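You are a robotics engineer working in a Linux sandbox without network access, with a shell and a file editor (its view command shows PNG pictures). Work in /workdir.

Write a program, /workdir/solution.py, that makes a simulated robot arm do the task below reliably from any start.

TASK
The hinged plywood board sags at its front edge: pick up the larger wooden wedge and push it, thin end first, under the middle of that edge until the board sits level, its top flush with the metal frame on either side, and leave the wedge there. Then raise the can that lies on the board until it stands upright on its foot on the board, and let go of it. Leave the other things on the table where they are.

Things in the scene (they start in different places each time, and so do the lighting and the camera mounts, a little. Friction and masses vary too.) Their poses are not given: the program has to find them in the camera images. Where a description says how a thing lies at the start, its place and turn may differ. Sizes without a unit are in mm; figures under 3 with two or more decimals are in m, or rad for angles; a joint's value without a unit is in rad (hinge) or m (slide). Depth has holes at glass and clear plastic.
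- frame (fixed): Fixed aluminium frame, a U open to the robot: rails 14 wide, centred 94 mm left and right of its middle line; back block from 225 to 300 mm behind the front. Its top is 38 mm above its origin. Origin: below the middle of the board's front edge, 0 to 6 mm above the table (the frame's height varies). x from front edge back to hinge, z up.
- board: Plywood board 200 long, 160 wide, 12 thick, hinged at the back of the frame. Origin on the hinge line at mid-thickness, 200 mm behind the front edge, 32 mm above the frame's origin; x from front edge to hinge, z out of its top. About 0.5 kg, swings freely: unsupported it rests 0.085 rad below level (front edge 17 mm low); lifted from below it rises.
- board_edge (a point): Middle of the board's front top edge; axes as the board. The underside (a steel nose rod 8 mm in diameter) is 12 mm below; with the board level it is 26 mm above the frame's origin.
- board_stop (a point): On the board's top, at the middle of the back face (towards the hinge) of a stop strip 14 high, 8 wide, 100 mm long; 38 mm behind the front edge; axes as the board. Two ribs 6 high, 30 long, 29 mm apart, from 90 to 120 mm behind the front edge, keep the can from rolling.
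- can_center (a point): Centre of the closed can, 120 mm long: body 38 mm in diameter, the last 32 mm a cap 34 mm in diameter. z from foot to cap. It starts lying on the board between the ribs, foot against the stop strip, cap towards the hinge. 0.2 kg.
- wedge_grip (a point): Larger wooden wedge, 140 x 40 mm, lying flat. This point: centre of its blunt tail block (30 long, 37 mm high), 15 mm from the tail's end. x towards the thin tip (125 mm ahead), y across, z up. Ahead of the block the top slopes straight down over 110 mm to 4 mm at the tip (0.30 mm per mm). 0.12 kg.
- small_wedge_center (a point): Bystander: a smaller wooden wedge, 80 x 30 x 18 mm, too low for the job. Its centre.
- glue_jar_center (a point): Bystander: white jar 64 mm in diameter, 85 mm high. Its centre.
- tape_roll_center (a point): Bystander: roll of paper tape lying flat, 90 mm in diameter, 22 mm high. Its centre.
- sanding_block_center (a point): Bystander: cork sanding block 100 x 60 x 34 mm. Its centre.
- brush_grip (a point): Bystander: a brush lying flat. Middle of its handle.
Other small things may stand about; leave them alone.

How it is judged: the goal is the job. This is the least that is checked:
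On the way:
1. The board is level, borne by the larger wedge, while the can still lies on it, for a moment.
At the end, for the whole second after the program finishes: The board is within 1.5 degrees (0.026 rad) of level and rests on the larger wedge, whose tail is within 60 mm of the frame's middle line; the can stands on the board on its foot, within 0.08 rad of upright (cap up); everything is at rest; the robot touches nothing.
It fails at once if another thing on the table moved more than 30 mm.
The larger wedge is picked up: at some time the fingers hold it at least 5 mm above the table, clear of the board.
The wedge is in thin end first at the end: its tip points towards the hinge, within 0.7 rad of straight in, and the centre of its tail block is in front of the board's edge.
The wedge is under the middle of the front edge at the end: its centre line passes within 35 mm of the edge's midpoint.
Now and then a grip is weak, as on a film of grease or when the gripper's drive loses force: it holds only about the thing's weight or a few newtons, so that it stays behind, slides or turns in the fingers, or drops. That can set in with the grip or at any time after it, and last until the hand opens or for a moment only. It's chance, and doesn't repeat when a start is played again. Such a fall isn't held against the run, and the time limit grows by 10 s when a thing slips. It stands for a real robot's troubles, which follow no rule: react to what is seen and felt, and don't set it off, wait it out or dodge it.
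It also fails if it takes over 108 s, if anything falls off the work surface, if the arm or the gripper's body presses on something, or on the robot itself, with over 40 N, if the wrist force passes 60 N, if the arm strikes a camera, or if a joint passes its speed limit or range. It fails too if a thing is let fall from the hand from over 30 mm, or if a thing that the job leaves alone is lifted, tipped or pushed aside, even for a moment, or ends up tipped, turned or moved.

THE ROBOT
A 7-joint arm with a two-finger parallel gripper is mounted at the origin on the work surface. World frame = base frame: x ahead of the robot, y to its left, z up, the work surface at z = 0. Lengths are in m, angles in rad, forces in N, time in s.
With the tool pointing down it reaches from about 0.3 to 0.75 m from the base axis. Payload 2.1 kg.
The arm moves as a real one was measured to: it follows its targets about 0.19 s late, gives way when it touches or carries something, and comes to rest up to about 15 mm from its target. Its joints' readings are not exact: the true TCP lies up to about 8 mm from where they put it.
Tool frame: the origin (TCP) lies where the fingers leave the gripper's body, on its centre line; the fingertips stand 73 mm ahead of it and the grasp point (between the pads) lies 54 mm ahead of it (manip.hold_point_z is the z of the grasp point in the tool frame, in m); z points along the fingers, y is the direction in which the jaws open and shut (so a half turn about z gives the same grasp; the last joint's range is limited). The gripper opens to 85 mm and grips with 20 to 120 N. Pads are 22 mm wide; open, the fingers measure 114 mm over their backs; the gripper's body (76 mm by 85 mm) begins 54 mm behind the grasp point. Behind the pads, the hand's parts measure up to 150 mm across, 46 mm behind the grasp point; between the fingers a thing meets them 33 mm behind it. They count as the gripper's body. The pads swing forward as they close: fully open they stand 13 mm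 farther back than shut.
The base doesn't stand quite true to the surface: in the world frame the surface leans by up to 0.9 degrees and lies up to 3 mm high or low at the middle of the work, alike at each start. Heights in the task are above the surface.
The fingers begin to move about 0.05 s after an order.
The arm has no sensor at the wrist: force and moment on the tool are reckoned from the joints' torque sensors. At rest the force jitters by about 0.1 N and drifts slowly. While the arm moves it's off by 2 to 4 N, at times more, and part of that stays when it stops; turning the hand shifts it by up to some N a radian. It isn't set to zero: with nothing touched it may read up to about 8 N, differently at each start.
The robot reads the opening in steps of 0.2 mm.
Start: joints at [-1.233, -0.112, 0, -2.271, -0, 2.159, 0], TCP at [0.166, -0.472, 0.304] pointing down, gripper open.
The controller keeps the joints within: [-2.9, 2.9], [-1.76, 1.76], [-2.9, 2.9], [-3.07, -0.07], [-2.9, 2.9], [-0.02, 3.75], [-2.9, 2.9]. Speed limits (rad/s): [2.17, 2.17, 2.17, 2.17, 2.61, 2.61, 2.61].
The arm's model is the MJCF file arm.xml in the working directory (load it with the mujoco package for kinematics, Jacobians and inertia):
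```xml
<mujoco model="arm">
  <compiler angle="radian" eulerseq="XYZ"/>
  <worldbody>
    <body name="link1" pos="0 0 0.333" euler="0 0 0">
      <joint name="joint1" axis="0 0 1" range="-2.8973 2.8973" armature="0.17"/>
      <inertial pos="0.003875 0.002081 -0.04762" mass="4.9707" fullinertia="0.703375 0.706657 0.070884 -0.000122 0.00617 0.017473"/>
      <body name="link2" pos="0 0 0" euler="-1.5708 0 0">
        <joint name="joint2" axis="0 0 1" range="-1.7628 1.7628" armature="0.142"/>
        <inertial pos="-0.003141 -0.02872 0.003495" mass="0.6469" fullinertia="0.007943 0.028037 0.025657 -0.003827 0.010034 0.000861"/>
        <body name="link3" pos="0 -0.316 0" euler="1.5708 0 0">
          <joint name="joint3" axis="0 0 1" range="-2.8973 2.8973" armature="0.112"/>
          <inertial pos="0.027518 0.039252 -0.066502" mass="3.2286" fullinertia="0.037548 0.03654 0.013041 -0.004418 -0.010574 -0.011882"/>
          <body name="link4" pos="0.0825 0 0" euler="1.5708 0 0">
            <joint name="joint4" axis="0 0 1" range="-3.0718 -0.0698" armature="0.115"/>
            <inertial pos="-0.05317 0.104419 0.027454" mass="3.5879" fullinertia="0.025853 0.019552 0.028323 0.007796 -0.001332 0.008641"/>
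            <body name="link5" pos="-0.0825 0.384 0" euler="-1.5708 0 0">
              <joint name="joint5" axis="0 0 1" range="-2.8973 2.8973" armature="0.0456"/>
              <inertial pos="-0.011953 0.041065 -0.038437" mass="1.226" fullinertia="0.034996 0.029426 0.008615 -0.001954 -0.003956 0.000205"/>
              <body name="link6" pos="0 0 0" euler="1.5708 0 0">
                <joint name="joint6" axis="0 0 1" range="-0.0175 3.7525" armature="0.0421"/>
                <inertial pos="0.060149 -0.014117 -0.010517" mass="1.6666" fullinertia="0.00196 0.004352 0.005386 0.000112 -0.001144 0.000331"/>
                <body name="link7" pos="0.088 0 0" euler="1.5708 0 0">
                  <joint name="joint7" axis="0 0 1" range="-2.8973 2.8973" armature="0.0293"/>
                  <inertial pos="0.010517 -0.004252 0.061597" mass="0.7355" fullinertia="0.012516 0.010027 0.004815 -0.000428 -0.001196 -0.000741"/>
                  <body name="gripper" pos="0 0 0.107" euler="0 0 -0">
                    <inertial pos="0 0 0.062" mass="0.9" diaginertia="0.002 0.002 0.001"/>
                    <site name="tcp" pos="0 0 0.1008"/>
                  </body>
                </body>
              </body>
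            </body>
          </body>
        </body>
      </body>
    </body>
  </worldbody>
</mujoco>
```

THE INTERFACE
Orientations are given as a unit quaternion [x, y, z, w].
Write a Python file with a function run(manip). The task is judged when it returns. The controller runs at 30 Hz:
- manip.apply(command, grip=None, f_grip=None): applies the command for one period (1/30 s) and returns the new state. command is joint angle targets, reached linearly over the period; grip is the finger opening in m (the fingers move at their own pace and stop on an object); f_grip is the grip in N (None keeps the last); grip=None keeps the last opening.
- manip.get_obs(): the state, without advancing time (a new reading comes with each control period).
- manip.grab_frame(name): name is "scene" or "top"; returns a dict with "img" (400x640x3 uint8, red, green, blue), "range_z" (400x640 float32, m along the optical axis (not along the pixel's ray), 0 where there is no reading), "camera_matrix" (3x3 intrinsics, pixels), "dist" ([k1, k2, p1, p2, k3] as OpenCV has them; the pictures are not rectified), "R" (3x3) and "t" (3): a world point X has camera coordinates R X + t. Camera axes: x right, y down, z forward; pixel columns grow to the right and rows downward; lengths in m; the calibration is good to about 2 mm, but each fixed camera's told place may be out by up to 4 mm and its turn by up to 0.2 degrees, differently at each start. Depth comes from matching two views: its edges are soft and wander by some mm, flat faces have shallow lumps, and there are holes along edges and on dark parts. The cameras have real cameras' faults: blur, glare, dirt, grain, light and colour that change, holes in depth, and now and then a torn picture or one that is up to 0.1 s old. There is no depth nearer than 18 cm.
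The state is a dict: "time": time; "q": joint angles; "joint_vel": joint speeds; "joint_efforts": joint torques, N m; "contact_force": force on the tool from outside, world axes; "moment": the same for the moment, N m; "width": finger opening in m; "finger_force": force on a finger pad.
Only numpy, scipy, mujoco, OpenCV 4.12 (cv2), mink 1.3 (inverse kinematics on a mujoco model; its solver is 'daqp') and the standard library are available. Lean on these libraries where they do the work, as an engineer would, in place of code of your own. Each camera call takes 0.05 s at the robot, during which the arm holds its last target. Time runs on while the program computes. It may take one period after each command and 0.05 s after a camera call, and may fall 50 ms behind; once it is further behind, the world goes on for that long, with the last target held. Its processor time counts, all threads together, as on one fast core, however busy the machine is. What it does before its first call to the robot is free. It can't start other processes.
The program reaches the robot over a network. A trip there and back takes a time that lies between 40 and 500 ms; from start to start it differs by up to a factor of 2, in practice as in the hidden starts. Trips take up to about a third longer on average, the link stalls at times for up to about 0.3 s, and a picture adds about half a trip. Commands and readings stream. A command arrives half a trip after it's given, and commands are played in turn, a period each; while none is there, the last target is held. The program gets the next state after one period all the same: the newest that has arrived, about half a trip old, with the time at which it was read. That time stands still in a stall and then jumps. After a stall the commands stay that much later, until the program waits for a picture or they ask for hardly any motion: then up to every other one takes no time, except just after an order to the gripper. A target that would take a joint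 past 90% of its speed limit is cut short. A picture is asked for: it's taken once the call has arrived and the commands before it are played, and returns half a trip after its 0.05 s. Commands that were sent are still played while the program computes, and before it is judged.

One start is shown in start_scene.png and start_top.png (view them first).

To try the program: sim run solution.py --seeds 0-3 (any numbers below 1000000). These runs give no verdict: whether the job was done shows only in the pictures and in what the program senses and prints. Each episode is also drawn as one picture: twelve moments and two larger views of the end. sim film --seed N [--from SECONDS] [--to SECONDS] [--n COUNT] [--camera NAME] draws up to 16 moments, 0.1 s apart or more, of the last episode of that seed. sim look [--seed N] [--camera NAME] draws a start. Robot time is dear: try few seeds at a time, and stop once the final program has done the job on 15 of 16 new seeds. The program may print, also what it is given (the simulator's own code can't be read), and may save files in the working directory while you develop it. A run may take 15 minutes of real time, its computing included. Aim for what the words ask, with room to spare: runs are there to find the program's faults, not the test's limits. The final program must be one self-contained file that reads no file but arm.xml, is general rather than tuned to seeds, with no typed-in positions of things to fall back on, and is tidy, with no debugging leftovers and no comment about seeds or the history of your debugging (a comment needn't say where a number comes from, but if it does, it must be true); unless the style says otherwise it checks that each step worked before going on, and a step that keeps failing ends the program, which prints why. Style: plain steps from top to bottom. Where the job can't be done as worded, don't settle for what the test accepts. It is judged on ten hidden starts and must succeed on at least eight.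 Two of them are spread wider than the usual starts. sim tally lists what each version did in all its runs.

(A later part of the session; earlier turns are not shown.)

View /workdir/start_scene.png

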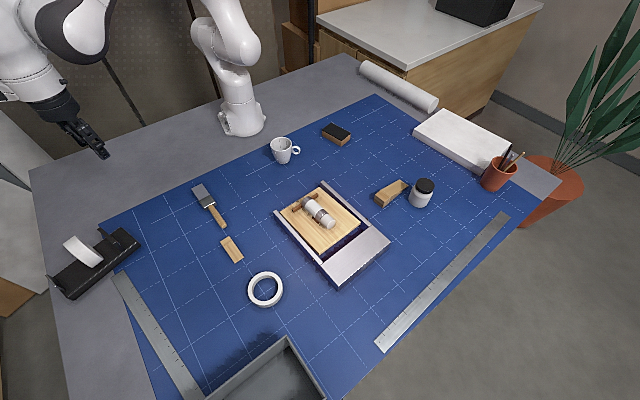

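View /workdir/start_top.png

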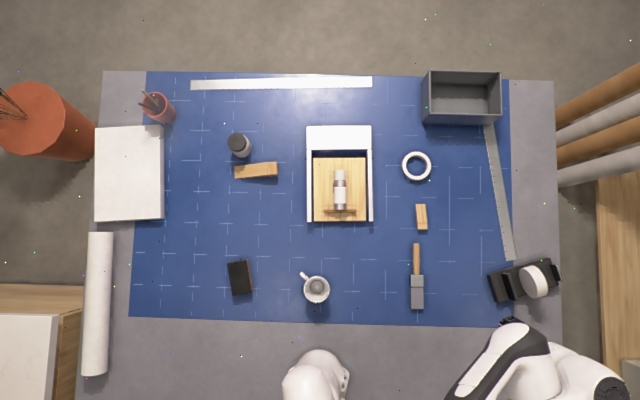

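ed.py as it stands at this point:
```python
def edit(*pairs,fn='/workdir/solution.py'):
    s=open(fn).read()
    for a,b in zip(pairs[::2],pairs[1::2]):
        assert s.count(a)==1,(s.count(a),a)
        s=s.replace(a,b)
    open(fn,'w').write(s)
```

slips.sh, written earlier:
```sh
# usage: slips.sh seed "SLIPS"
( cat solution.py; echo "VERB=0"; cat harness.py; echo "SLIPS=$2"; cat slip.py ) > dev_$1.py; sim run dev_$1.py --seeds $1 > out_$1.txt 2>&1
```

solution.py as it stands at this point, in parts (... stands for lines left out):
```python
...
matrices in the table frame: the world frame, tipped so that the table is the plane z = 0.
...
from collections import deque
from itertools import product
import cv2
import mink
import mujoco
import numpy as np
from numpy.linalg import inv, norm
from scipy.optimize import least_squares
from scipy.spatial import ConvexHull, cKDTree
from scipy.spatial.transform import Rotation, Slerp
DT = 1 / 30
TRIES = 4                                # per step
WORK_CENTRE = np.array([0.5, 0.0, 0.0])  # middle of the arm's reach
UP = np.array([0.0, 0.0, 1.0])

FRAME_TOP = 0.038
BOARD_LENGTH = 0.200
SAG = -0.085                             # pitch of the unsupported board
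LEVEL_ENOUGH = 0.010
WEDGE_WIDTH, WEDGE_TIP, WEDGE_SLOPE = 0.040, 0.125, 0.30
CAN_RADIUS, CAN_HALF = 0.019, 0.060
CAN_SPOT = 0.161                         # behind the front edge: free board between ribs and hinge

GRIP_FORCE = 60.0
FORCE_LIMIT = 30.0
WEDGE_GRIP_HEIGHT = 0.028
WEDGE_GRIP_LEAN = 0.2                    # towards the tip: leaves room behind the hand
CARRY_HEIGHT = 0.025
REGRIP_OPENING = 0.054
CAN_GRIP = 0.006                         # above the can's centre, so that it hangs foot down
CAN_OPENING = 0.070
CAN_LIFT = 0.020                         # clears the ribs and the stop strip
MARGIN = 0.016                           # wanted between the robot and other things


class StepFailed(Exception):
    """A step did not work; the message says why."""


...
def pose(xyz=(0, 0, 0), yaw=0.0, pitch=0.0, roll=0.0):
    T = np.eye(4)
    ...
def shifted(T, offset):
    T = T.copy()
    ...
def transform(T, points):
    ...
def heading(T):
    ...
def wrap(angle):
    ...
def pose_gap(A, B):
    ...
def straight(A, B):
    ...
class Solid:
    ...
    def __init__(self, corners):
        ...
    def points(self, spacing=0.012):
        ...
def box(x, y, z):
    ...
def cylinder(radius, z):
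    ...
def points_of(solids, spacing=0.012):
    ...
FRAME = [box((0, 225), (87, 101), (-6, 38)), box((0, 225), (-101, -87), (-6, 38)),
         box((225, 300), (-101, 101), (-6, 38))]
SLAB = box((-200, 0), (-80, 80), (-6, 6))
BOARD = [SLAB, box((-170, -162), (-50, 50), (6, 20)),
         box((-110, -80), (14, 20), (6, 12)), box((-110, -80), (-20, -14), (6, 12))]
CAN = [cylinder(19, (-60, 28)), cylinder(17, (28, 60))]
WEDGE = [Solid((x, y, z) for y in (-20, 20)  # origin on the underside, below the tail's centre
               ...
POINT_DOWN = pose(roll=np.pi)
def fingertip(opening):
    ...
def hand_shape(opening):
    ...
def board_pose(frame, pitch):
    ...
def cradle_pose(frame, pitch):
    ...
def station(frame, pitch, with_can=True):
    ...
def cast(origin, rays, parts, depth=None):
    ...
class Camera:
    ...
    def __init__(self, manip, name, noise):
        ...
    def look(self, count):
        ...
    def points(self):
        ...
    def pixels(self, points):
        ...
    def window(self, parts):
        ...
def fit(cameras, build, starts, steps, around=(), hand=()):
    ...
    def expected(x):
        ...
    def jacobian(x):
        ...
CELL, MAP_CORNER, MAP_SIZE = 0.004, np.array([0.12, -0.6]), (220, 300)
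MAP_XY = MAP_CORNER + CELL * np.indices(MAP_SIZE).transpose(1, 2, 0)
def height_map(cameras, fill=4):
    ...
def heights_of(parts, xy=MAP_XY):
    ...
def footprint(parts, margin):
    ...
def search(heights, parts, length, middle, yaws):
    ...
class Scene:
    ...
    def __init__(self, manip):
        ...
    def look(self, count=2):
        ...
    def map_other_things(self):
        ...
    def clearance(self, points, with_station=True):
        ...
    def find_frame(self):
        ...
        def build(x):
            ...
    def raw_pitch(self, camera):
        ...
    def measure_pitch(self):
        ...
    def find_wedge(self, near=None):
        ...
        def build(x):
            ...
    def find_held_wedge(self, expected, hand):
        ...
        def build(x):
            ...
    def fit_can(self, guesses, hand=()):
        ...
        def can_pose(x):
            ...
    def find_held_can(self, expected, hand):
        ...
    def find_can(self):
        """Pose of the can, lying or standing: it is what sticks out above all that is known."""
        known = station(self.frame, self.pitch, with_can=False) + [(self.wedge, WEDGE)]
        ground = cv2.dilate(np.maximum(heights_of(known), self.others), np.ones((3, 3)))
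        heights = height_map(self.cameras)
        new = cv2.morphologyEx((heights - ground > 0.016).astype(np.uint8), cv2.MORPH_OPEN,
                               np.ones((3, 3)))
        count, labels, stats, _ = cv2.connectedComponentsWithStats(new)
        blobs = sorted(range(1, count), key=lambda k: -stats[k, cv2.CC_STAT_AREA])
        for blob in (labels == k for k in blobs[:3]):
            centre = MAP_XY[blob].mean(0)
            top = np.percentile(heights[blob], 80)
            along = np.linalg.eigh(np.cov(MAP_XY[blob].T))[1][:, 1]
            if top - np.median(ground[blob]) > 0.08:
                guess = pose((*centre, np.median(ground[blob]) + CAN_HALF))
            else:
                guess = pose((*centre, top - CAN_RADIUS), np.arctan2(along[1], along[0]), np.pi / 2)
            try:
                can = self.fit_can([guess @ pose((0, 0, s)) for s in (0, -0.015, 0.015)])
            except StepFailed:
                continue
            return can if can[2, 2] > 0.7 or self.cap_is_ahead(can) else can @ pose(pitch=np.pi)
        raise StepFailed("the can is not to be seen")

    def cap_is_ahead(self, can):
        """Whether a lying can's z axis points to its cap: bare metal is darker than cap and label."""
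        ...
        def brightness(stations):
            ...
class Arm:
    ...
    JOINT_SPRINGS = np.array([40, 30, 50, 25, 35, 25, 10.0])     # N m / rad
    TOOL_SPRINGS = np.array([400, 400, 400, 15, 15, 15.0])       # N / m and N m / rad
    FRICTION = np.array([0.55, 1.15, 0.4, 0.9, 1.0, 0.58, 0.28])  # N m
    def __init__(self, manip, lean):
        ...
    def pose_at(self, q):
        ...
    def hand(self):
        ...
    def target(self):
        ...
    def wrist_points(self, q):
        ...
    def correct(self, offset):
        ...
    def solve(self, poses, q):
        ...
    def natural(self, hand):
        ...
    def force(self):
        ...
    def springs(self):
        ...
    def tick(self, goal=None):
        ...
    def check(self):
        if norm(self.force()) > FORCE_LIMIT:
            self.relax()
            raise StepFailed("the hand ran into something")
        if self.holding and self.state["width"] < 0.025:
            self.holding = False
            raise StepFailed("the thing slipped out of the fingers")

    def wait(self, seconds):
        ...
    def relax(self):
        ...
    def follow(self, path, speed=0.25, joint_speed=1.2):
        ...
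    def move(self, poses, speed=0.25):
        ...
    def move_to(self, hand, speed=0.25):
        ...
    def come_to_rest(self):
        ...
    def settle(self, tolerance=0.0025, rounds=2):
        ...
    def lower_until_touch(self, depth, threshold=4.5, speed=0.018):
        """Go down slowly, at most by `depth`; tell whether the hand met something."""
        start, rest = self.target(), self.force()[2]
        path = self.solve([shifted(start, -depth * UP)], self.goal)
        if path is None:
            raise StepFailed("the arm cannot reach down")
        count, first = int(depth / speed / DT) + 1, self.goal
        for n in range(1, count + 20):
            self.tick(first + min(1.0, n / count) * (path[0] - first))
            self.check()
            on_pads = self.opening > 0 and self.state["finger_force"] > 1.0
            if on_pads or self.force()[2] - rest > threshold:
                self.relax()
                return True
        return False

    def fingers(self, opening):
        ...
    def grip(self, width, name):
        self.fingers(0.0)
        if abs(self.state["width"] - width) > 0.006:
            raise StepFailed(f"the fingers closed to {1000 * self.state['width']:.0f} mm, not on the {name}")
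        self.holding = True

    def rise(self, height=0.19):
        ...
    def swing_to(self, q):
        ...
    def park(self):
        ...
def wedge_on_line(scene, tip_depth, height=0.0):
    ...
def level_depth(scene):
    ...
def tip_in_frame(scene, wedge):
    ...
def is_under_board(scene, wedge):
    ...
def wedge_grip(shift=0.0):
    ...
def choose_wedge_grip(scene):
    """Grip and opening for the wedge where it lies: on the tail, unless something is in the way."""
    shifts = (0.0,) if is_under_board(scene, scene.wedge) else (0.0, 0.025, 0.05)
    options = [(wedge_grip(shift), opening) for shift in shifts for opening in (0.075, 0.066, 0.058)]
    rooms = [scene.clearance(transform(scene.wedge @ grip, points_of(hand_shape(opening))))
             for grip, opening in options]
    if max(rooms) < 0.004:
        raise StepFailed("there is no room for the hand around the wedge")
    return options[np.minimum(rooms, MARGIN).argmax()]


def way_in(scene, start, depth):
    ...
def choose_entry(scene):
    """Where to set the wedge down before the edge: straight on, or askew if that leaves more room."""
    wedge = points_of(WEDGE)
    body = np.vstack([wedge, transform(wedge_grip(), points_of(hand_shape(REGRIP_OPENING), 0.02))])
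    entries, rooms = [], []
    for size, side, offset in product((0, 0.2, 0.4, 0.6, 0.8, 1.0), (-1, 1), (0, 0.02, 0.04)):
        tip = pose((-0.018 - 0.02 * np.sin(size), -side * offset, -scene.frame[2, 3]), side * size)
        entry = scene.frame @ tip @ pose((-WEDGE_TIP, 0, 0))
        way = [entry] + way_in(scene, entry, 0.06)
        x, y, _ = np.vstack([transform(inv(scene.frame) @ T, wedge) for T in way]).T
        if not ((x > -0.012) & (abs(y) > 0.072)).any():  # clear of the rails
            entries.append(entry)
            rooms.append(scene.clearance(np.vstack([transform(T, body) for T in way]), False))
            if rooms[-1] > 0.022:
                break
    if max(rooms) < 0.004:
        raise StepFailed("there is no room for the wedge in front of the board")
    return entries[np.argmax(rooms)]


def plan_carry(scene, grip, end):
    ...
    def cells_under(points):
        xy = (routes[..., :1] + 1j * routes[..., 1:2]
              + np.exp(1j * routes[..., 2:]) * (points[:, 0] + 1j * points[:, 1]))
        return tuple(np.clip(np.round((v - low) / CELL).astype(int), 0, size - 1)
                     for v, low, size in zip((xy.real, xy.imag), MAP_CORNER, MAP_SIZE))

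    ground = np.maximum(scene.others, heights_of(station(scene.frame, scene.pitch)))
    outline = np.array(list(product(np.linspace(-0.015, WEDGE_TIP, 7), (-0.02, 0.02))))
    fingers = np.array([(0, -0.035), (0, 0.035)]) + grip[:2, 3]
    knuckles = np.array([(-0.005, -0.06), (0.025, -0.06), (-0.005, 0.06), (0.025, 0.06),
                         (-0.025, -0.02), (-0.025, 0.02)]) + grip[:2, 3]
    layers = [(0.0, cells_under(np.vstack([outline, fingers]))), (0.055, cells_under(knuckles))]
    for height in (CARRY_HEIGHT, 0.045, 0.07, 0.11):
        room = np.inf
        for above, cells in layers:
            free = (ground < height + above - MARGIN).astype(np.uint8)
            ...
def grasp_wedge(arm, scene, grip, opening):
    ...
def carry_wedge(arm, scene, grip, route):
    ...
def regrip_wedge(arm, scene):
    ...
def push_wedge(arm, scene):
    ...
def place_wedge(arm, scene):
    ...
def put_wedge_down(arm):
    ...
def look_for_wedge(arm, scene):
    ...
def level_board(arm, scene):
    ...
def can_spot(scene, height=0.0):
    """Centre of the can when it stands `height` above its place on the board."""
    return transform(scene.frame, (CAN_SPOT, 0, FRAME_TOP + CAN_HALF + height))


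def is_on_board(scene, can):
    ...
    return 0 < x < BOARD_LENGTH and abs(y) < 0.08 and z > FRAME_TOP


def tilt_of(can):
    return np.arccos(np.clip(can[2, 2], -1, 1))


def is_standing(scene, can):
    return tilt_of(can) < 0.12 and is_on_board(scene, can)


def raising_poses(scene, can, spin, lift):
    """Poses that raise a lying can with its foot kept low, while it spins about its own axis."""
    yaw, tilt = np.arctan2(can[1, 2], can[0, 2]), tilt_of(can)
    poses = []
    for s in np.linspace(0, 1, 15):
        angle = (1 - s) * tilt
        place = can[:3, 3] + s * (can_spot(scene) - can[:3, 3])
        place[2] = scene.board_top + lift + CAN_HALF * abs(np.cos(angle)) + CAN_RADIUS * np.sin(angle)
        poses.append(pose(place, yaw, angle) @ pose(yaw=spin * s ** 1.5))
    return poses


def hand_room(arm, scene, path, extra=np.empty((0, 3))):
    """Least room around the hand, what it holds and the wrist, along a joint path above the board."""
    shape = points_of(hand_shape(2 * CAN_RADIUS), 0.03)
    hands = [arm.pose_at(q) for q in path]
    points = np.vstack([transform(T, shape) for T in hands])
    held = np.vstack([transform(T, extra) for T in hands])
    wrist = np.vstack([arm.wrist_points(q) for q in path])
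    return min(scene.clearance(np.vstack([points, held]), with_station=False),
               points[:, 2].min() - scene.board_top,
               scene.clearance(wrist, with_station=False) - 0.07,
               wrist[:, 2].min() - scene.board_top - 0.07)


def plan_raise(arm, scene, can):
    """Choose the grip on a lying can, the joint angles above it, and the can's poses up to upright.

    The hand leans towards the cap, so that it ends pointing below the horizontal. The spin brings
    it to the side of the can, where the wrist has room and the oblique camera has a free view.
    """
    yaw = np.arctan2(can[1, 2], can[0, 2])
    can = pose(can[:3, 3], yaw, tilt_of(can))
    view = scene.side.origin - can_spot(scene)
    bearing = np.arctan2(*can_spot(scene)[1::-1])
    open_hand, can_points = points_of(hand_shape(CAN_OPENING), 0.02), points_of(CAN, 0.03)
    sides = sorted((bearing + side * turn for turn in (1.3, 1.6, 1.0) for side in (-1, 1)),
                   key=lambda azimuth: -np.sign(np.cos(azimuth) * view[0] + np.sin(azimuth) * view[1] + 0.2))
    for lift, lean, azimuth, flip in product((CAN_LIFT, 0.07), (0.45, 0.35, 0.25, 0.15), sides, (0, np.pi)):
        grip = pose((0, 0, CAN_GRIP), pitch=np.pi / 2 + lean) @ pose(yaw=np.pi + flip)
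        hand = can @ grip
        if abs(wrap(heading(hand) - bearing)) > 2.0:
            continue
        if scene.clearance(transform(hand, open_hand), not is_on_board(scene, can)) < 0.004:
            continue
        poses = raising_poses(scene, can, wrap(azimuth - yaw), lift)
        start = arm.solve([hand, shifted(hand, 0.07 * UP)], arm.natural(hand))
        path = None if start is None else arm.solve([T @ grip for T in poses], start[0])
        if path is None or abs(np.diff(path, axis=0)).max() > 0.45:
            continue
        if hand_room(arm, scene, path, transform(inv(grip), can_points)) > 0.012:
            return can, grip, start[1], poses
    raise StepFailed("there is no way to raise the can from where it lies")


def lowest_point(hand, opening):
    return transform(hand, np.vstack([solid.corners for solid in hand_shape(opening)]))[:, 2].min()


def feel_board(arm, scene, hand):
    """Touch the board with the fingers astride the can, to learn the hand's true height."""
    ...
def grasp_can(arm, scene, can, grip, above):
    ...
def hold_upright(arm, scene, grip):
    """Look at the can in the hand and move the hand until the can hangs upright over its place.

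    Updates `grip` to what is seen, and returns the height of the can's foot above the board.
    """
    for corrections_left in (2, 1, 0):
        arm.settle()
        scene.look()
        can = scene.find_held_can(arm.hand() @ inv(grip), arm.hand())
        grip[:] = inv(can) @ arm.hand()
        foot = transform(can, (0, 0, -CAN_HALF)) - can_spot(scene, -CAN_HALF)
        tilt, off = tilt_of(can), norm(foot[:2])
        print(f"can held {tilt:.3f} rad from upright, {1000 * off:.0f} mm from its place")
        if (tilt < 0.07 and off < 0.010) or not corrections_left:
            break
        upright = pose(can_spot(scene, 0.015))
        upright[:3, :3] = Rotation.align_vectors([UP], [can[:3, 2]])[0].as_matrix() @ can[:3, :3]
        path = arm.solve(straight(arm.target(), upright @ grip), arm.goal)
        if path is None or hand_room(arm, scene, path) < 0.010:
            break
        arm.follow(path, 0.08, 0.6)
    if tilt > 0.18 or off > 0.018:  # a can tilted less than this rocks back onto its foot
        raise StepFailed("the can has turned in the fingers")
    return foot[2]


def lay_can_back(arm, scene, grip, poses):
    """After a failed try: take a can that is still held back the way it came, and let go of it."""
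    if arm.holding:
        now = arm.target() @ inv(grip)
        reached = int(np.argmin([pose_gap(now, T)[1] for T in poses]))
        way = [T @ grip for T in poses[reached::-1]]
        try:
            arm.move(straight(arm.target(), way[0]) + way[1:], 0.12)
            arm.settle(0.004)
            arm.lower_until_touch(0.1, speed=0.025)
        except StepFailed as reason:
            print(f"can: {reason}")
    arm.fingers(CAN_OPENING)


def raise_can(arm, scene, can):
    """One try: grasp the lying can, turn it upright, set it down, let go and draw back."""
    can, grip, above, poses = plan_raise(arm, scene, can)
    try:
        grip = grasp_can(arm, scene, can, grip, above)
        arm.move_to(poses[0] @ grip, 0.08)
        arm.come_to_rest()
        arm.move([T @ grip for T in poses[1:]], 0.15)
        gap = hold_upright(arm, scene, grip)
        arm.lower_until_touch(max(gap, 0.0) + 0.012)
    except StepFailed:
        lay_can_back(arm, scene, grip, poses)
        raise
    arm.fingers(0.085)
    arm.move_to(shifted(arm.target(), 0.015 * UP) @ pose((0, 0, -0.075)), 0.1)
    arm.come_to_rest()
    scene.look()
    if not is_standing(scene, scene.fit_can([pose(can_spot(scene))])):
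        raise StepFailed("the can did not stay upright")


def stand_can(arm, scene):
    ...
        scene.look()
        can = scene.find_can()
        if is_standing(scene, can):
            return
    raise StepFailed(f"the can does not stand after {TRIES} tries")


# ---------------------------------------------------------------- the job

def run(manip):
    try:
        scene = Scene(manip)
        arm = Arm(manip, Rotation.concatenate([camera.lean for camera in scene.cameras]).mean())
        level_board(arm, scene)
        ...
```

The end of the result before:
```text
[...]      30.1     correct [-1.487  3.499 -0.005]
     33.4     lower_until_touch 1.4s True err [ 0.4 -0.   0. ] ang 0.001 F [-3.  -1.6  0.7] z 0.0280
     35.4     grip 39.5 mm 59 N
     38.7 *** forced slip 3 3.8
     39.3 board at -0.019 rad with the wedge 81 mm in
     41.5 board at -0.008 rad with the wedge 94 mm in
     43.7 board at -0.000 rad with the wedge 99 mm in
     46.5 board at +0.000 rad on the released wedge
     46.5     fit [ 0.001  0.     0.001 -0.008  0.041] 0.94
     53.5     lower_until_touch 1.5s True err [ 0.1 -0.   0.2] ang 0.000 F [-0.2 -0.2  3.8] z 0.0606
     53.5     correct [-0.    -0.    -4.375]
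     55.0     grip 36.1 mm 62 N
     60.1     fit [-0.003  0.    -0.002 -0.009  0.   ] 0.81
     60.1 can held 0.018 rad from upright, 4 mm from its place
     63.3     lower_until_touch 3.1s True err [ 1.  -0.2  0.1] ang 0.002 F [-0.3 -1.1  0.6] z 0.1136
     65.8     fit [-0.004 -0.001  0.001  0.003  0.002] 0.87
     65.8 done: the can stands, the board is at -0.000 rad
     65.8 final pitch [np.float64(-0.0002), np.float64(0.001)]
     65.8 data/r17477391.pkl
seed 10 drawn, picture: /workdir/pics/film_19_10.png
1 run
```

```bash
cd /workdir; python - <<'E'
from ed import edit
edit('''            try:
                can = self.fit_can([guess @ pose((0, 0, s)) for s in (0, -0.015, 0.015)])
            except StepFailed:
                continue
            return can if can[2, 2] > 0.7 or self.cap_is_ahead(can) else can @ pose(pitch=np.pi)
''','''            try:
                can = self.fit_can([guess @ pose((0, 0, s)) for s in (0, -0.015, 0.015)])
                if can[2, 2] < 0.7 and not self.cap_is_ahead(can):
                    can = self.fit_can([can @ pose(pitch=np.pi)])
                return can
            except StepFailed:
                continue
''','''                self.relax()
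                return True
        return False
''','''                touched = True
                break
        self.relax()
        return touched
''','count, first = int(depth / speed / DT) + 1, self.goal','count, first, touched = int(depth / speed / DT) + 1, self.goal, False',
'''on the tail, unless something is in the way."""
    shifts = (0.0,) if is_under_board(scene, scene.wedge) else (0.0, 0.025, 0.05)
    options = [(wedge_grip(shift), opening) for shift in shifts for opening in (0.075, 0.066, 0.058)]
''','''near its centre of mass if there is room."""
    shifts = (0.0,) if is_under_board(scene, scene.wedge) else (0.033, 0.015, 0.0, 0.055)
    options = [(wedge_grip(shift), opening) for opening in (0.075, 0.066, 0.058) for shift in shifts]
''','MARGIN = 0.016 ','MARGIN = 0.022 ','height + above - MARGIN','height + above - 0.016','            if rooms[-1] > 0.022:','            if rooms[-1] > MARGIN:',
'REGRIP_OPENING = 0.054','REGRIP_OPENING = 0.056',
'''        self.fingers(0.0)
        if abs(self.state["width"] - width) > 0.006:
            raise StepFailed(f"the fingers closed to {1000 * self.state['width']:.0f} mm, not on the {name}")
        self.holding = True
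''','''        """Close on a thing, and check that it has the right width and is pressed firmly."""
        self.fingers(0.0)
        if abs(self.state["width"] - width) > 0.007:
            raise StepFailed(f"the fingers closed to {1000 * self.state['width']:.0f} mm, not on the {name}")
        if self.state["finger_force"] < GRIP_FORCE / 4:
            raise StepFailed(f"the grip on the {name} is weak")
        self.holding = True
''')
E
cat >> harness.py <<'E'
_wrap(Scene,'find_can',lambda a,r,dt:'%s axis %s'%(transform(inv(a[0].frame),r[:3,3]),a[0].frame[:3,:3].T@r[:3,2]))
E
bash slips.sh 11 "[(3,3.5,4.2,.06)]" & bash slips.sh 12 "[(3,3.8,4.5,.06)]" & bash slips.sh 13 "[(3,4.1,4.8,.06)]" & bash slips.sh 14 "[(3,4.5,5.2,.06)]" ; wait; cat out_{11,12,13,14}.txt | grep -v "grip 3"
```

```text
seed 11: ran (67.23 s, 0.92 s of it while the program computed)
  peaks (forces smoothed over 0.04 s; joint_speed as a share of its limit): {'wrist_N': 8.77, 'joint_speed': 0.65}
  printed:
      0.0     fit [ 0.45  -0.179  4.434] 0.93
      0.0     choose_wedge_grip [0.033 0.    0.026] 0.075 frame [0.536 0.097 0.003] -0.27
      0.0     plan_carry h 0.025 skew 0.00
     13.6     fit [-0.008  0.002  0.    -0.015] 0.87
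     13.6     correct [-7.478  3.879  0.011]
     17.1     lower_until_touch 1.5s True err [1.7 0.3 0. ] ang 0.007 F [ 0.9 -0.5  1.1] z 0.0252
     23.1 board at -0.017 rad with the wedge 77 mm in
     25.2 board at +0.000 rad with the wedge 89 mm in
     27.8 board at -0.000 rad on the released wedge
     27.8     fit [ 0.001  0.001  0.001 -0.013 -0.   ] 0.92
     34.1     lower_until_touch 1.5s True err [0.1 0.  0.2] ang 0.000 F [ 2.1 -1.7  2.4] z 0.0588
     34.1     correct [-0.    -0.    -3.112]
     39.1 *** forced slip 3 3.5
     41.2 can: the thing slipped out of the fingers
     44.3     fit [ 0.001 -0.001  0.002 -0.006 -0.084] 0.85
     44.3     fit [ 0.     0.    -0.    -0.014  0.074] 0.87
     44.3     find_can [ 0.202 -0.058  0.057] axis [ 0.989  0.147 -0.01 ]
     58.0     fit [-0.002 -0.003 -0.004 -0.008 -0.045] 0.81
     58.0 can held 0.040 rad from upright, 6 mm from its place
     60.9     lower_until_touch 2.9s True err [ 1.2 -0.3  0.1] ang 0.002 F [-2.   4.1  0.3] z 0.1148
     63.4     fit [-0.002 -0.005  0.002 -0.009  0.008] 0.83
     63.4 done: the can stands, the board is at -0.002 rad
     63.4 final pitch [np.float64(-0.0002), np.float64(-0.0023)]
     63.4 data/r17782119.pkl
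seed 11 drawn, picture: /workdir/pics/film_24_11.png
1 run
seed 12: ran (72.99 s, 0.72 s of it while the program computed)
  peaks (forces smoothed over 0.04 s; joint_speed as a share of its limit): {'wrist_N': 8.87, 'joint_speed': 0.68}
  printed:
      0.0     fit [ 0.454 -0.23   3.446] 0.95
      0.0     choose_wedge_grip [0.033 0.    0.026] 0.075 frame [0.477 0.139 0.   ] -0.18
      0.0     plan_carry h 0.045 skew 0.00
     16.7     fit [-0.     0.004  0.002  0.019] 0.91
     16.7     correct [0.633 4.07  0.02 ]
     20.0     lower_until_touch 1.5s True err [ 2.7  0.7 -0.1] ang 0.007 F [-1.1  0.6  3.9] z 0.0241
     25.9 board at -0.018 rad with the wedge 68 mm in
     28.1 board at -0.000 rad with the wedge 81 mm in
     31.2 board at -0.002 rad on the released wedge
     31.2     fit [ 0.001 -0.001  0.    -0.02   0.015] 0.86
     38.3     lower_until_touch 1.6s True err [0.1 0.  0. ] ang 0.000 F [-1.6 -1.7  3.6] z 0.0553
     38.3     correct [-0.    -0.    -2.268]
     43.6 *** forced slip 3 3.8
     45.6 can: the thing slipped out of the fingers
     48.8     fit [ 0.002 -0.001  0.001 -0.029 -0.073] 0.88
     48.8     fit [ 0.    -0.     0.    -0.009  0.062] 0.91
     48.8     find_can [ 0.21  -0.078  0.057] axis [ 0.991  0.137 -0.011]
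     63.2     fit [-0.003 -0.004 -0.004 -0.029 -0.058] 0.85
     63.2 can held 0.064 rad from upright, 9 mm from its place
     66.2     lower_until_touch 3.0s True err [ 0.8 -0.1  0.1] ang 0.001 F [-2.  -0.2  2.9] z 0.1100
     68.7     fit [-0.003 -0.008 -0.     0.024 -0.015] 0.83
     68.7 done: the can stands, the board is at -0.000 rad
     68.7 final pitch [np.float64(-0.0024), np.float64(-0.0003)]
     68.7 data/r17812279.pkl
seed 12 drawn, picture: /workdir/pics/film_25_12.png
1 run
seed 13: ran (67.15 s, 2.88 s of it while the program computed)
  peaks (forces smoothed over 0.04 s; joint_speed as a share of its limit): {'wrist_N': 8.64, 'joint_speed': 0.7}
  printed:
      0.0     fit [0.584 0.319 3.228] 0.92
      0.0     choose_wedge_grip [0.033 0.    0.026] 0.075 frame [0.593 0.058 0.004] -0.13
      0.0     plan_carry h 0.025 skew 0.00
     18.2     fit [-0.007  0.006  0.002  0.014] 0.92
     18.2     correct [-5.996  6.831  0.019]
     22.2     lower_until_touch 1.5s True err [ 1.6  0.6 -0.5] ang 0.007 F [ 2.1 -1.5  9.3] z 0.0253
     28.9 board at -0.012 rad with the wedge 82 mm in
     31.5 board at +0.001 rad with the wedge 90 mm in
     34.8 board at -0.002 rad on the released wedge
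     34.8     fit [ 0.001 -0.     0.002  0.012 -0.007] 0.92
     41.9     lower_until_touch 1.5s True err [0.  0.  0.1] ang 0.001 F [ 4.1 -1.7  3.7] z 0.0601
     41.9     correct [-0.    -0.    -3.675]
     46.9 *** forced slip 3 4.1
     49.1 can: the thing slipped out of the fingers
     52.3     fit [ 0.001 -0.001  0.001 -0.021 -0.081] 0.85
     52.3     fit [-0.    -0.    -0.    -0.017  0.075] 0.87
     52.3     find_can [ 0.215 -0.048  0.057] axis [ 0.997 -0.078 -0.006]
     52.3 can: there is no way to raise the can from where it lies
     55.5     fit [ 0.002 -0.002  0.001 -0.017 -0.081] 0.83
     55.5     fit [ 0.    -0.    -0.    -0.014  0.057] 0.89
     55.5     find_can [ 0.215 -0.048  0.057] axis [ 0.998 -0.066 -0.024]
     55.5 can: there is no way to raise the can from where it lies
     58.9     fit [ 0.    -0.002  0.001 -0.025 -0.094] 0.86
     58.9     fit [ 0.    -0.    -0.    -0.011  0.067] 0.88
     58.9     find_can [ 0.216 -0.048  0.058] axis [ 0.997 -0.065 -0.027]
     58.9 can: there is no way to raise the can from where it lies
     62.2     fit [ 0.002 -0.001  0.001 -0.023 -0.112] 0.88
     62.2     fit [ 0.    -0.    -0.    -0.01   0.075] 0.90
     62.2     find_can [ 0.216 -0.048  0.058] axis [ 0.997 -0.062 -0.037]
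     62.2 stopped: the can does not stand after 4 tries
     62.2 final pitch [np.float64(0.0015), np.float64(-0.0005)]
     62.2 data/r17789561.pkl
seed 13 drawn, picture: /workdir/pics/film_26_13.png
1 run
seed 14: ran (65.15 s, 2.88 s of it while the program computed)
  peaks (forces smoothed over 0.04 s; joint_speed as a share of its limit): {'wrist_N': 7.73, 'joint_speed': 0.64}
  printed:
      0.0     fit [ 0.446 -0.209  4.523] 0.95
      0.0     choose_wedge_grip [0.033 0.    0.026] 0.075 frame [ 0.588 -0.019  0.004] 0.20
      0.0     plan_carry h 0.025 skew 0.00
     14.0     fit [ 0.003  0.01  -0.002 -0.028] 0.96
     14.0     correct [ 0.843 10.887  0.01 ]
     18.2     lower_until_touch 1.6s True err [ 0.7 -0.  -0.3] ang 0.008 F [-2.   1.4  6.3] z 0.0253
     25.1 board at -0.015 rad with the wedge 80 mm in
     27.9 board at -0.001 rad with the wedge 90 mm in
     31.3 board at -0.003 rad on the released wedge
     31.3     fit [0.    0.    0.001 0.017 0.038] 0.95
     38.3     lower_until_touch 1.5s True err [0.1 0.  0.1] ang 0.000 F [0.5 0.6 2.4] z 0.0599
     38.3     correct [-0.    -0.    -3.736]
     44.4 *** forced slip 3 4.5
     46.7 can: the thing slipped out of the fingers
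     49.9     fit [ 0.    -0.001  0.001  0.003 -0.072] 0.87
     49.9     fit [ 0.     0.     0.    -0.01   0.081] 0.88
     49.9     find_can [ 0.209 -0.049  0.058] axis [ 0.941 -0.338  0.009]
     49.9 can: there is no way to raise the can from where it lies
     53.5     fit [ 0.001 -0.001  0.001 -0.003 -0.071] 0.87
     53.5     fit [ 0.     0.     0.    -0.008  0.071] 0.88
     53.5     find_can [ 0.209 -0.049  0.057] axis [ 0.939 -0.343  0.001]
     53.5 can: there is no way to raise the can from where it lies
     56.8     fit [ 0.    -0.     0.001  0.    -0.073] 0.88
     56.8     fit [ 0.     0.     0.    -0.01   0.068] 0.90
     56.8     find_can [ 0.209 -0.049  0.057] axis [ 0.942 -0.334 -0.005]
     56.8 can: there is no way to raise the can from where it lies
     60.3     fit [ 0.001 -0.     0.001 -0.016 -0.079] 0.87
     60.3     fit [ 0.     0.    -0.    -0.009  0.074] 0.89
     60.3     find_can [ 0.209 -0.049  0.057] axis [ 0.941 -0.339 -0.005]
     60.3 stopped: the can does not stand after 4 tries
     60.3 final pitch [np.float64(-0.0055), np.float64(-0.0024)]
     60.3 data/r17791783.pkl
seed 14 drawn, picture: /workdir/pics/film_23_14.png
1 run
```

```bash
cd /workdir; python - <<'E'
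from ed import edit
s=open('solution.py').read()
def between(a,b,new):
    global s
    i=s.index(a);j=s.index(b) if b else len(s);s=s[:i]+new+s[j:]
between('def raising_poses(','def hand_room(','''def raising_route(scene, can, spin, lift):
    """Poses that raise a lying can while it spins about its own axis.

    The foot stays low, and leaves its place late, so that a can that slips falls back where it lay.
    """
    start, end = transform(can, (0, 0, -CAN_HALF)), can_spot(scene, -CAN_HALF)
    poses = []
    for s in np.linspace(0, 1, 15):
        tilt = (1 - s) * tilt_of(can)
        foot = start + s ** 2.5 * (end - start)
        foot[2] = scene.board_top + lift + CAN_RADIUS * np.sin(tilt)
        poses.append(pose(foot, cap_heading(can), tilt) @ pose((0, 0, CAN_HALF), spin * s ** 1.5))
    return poses


def fetching_route(scene, can, lift):
    """Poses that carry a lying can back to above the ribs."""
    start = can.copy()
    end = cradle_pose(scene.frame, 0.0) @ pose((0, 0, 0.008))
    start[2, 3] = end[2, 3] = scene.board_top + lift + CAN_RADIUS
    return [start] + straight(start, end)


''')
between('def plan_raise(','def lowest_point(','''def plan_can_move(arm, scene, can, leans, routes):
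    """The first grip and route that the arm can follow with room to spare, or None.

    Returns the grip, the joint angles above the can, and the route.
    """
    open_hand, can_points = points_of(hand_shape(CAN_OPENING), 0.02), points_of(CAN, 0.03)
    bearing = np.arctan2(can[1, 3], can[0, 3])
    for lean, flip in product(leans, (0, np.pi)):
        grip = pose((0, 0, CAN_GRIP), pitch=np.pi / 2 + lean) @ pose(yaw=np.pi + flip)
        hand = can @ grip
        if abs(wrap(heading(hand) - bearing)) > 2.2:
            continue
        if scene.clearance(transform(hand, open_hand), can[2, 3] < scene.board_top) < 0.004:
            continue
        start = arm.solve([hand, shifted(hand, 0.07 * UP)], arm.natural(hand))
        if start is None:
            continue
        for route in routes:
            path = arm.solve([T @ grip for T in route], start[0])
            if (path is not None and abs(np.diff(path, axis=0)).max() < 0.45
                    and hand_room(arm, scene, path, transform(inv(grip), can_points)) > 0.012):
                return grip, start[1], route
    return None


def plan_raise(arm, scene, can):
    """Plan to raise the can; the hand leans towards the cap, so it ends pointing below the horizontal.

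    The spin brings it to one side of the can, where the wrist has room; if it can, to the side
    from which it does not hide the can from the oblique camera.
    """
    spot = can_spot(scene)
    bearing = np.arctan2(spot[1], spot[0])
    away = np.sign(np.cross(spot, spot - scene.side.origin)[2])
    routes = [raising_route(scene, can, wrap(bearing - side * turn - cap_heading(can)), lift)
              for lift in (CAN_LIFT, 0.07) for side in (away, -away) for turn in (1.3, 1.7)]
    return plan_can_move(arm, scene, can, (0.45, 0.35, 0.25, 0.15), routes)


def plan_fetch(arm, scene, can):
    routes = [fetching_route(scene, can, lift) for lift in (CAN_LIFT, 0.07)]
    return plan_can_move(arm, scene, can, (0.0, -0.25, 0.25, -0.5, 0.5), routes)


''')
between('def raise_can(','# ---------------------------------------------------------------- the job','''def move_can(arm, grip, route):
    arm.move_to(route[0] @ grip, 0.08)
    arm.come_to_rest()
    arm.move([T @ grip for T in route[1:]], 0.15)


def raise_can(arm, scene, can, grip, above, route):
    """Grasp the lying can, turn it upright, set it down, let go and draw back."""
    try:
        grip = grasp_can(arm, scene, can, grip, above)
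        move_can(arm, grip, route)
        gap = hold_upright(arm, scene, grip)
        arm.lower_until_touch(max(gap, 0.0) + 0.012)
    except StepFailed:
        lay_can_back(arm, grip, route)
        raise
    arm.fingers(0.085)
    arm.move_to(shifted(arm.target(), 0.015 * UP) @ pose((0, 0, -0.075)), 0.1)
    arm.come_to_rest()
    scene.look()
    if not is_standing(scene, scene.fit_can([pose(can_spot(scene))])):
        raise StepFailed("the can did not stay upright")


def fetch_can(arm, scene, can, grip, above, route):
    """Lay a can that cannot be raised where it lies back between the ribs."""
    try:
        move_can(arm, grasp_can(arm, scene, can, grip, above), route)
        arm.settle()
        arm.lower_until_touch(route[-1][2, 3] - scene.board_top)
    finally:
        arm.fingers(CAN_OPENING)


def stand_can(arm, scene):
    can = cradle_pose(scene.frame, scene.pitch)
    seen = scene.fit_can([can])
    if pose_gap(can, seen)[0] > 0.005:
        can = seen
    for _ in range(TRIES):
        can = pose(can[:3, 3], cap_heading(can), tilt_of(can))
        raising = plan_raise(arm, scene, can)
        fetching = None if raising else plan_fetch(arm, scene, can)
        if not (raising or fetching):
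            raise StepFailed("the hand cannot get at the can where it lies")
        try:
            if raising:
                return raise_can(arm, scene, can, *raising)
            print("can: taking it back to the ribs first")
            fetch_can(arm, scene, can, *fetching)
        except StepFailed as reason:
            print(f"can: {reason}")
        arm.park()
        scene.look()
        can = scene.find_can()
        if is_standing(scene, can):
            return
    raise StepFailed(f"the can does not stand after {TRIES} tries")


''')
open('solution.py','w').write(s)
edit('CAN_SPOT = 0.161                         # behind the front edge: free board between ribs and hinge',
'CAN_SPOT = (0.072, 0.045)                # in the frame: free board behind the strip, beside the ribs',
'(CAN_SPOT, 0, FRAME_TOP','(*CAN_SPOT, FRAME_TOP',
'def lay_can_back(arm, scene, grip, poses):','def lay_can_back(arm, grip, route):','for T in poses]))\n        way = [T @ grip for T in poses[','for T in route]))\n        way = [T @ grip for T in route[',
'off < 0.010) or','off < 0.006) or','off > 0.018:','off > 0.012:',
'def is_standing(','''def cap_heading(can):
    return np.arctan2(can[1, 2], can[0, 2])


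def is_standing(''')
E
cat > t4.py <<'E'
exec(open('off.py').read().split('for fn in')[0])
m=M(pickle.load(open('data/s214847520.pkl','rb')));sc=Scene(m);arm=Arm(m,sc.top.lean)
for fx,fy,fyaw in((.588,.05,-.12),(.62,.1,.3),(.44,.2,.3),(.44,-.05,-.4),(.63,-.05,0)):
  sc.frame=pose((fx,fy,.002),fyaw);out=[]
  for x,y,z,yaw in((.098,0,.057,0),(.14,.04,.057,0),(.215,-.048,.057,0),(.1,.06,.057,1.5),(.05,.05,.057,3.),(.1,-.18,.017,0),(-.1,-.1,.017,2.5)):
    can=sc.frame@pose((x,y,z),yaw,np.pi/2);t=time.time();r=plan_raise(arm,sc,can);k='R'
    if not r: r=plan_fetch(arm,sc,can);k='F'
    out.append('%s %s %.1fs'%(k,r and ((r[2][-1]@r[0])[:3,2].round(1).tolist(),round(r[2][0][2,3],2)),time.time()-t))
  print(fx,fy,*out,sep='\n   ')
E
OMP_NUM_THREADS=1 python t4.py
```

```text
0.588
   0.05
   R ([0.4, -0.9, -0.3], np.float64(0.08)) 0.1s
   R ([0.4, -0.9, -0.1], np.float64(0.08)) 0.1s
   F ([0.0, -0.0, -1.0], np.float64(0.08)) 0.2s
   R ([0.1, 0.9, -0.4], np.float64(0.08)) 0.1s
   R ([0.4, -0.8, -0.4], np.float64(0.08)) 0.1s
   R ([0.4, -0.9, -0.3], np.float64(0.08)) 0.1s
   R ([-0.2, 0.9, -0.4], np.float64(0.08)) 0.1s
0.62
   0.1
   R ([0.5, -0.8, -0.2], np.float64(0.08)) 0.1s
   F ([0.0, 0.0, -1.0], np.float64(0.08)) 0.1s
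   F ([0.2, 0.1, -1.0], np.float64(0.08)) 0.1s
   R ([0.0, 0.9, -0.4], np.float64(0.13)) 0.2s
   R ([0.4, -0.8, -0.4], np.float64(0.08)) 0.1s
   F None 0.1s
   R ([0.4, -0.8, -0.4], np.float64(0.08)) 0.1s
0.44
   0.2
   R ([0.6, -0.7, -0.4], np.float64(0.08)) 0.1s
   R ([0.6, -0.7, -0.4], np.float64(0.13)) 0.2s
   F None 0.1s
   R ([-0.2, 0.9, -0.4], np.float64(0.08)) 0.1s
   R ([0.6, -0.7, -0.4], np.float64(0.08)) 0.1s
   F None 0.1s
   R ([0.7, -0.7, -0.2], np.float64(0.08)) 0.1s
0.44
   -0.05
   R ([0.2, -0.9, -0.4], np.float64(0.08)) 0.0s
   R ([0.2, -0.9, -0.4], np.float64(0.08)) 0.1s
   R ([0.2, -0.9, -0.4], np.float64(0.08)) 0.1s
   R ([0.3, 0.8, -0.4], np.float64(0.08)) 0.1s
   R ([0.2, -0.9, -0.4], np.float64(0.13)) 0.1s
   R ([0.2, -0.9, -0.4], np.float64(0.08)) 0.1s
   R ([0.2, -1.0, -0.1], np.float64(0.08)) 0.3s
0.63
   -0.05
   R ([0.3, 1.0, -0.1], np.float64(0.08)) 0.2s
   F ([0.0, 0.0, -1.0], np.float64(0.08)) 0.2s
   F ([0.2, 0.0, -1.0], np.float64(0.08)) 0.2s
   R ([0.2, 0.9, -0.4], np.float64(0.08)) 0.1s
   R ([0.2, -0.9, -0.4], np.float64(0.08)) 0.1s
   F ([0.0, 0.0, -1.0], np.float64(0.08)) 0.2s
   R ([0.2, -0.9, -0.4], np.float64(0.08)) 0.1s
```

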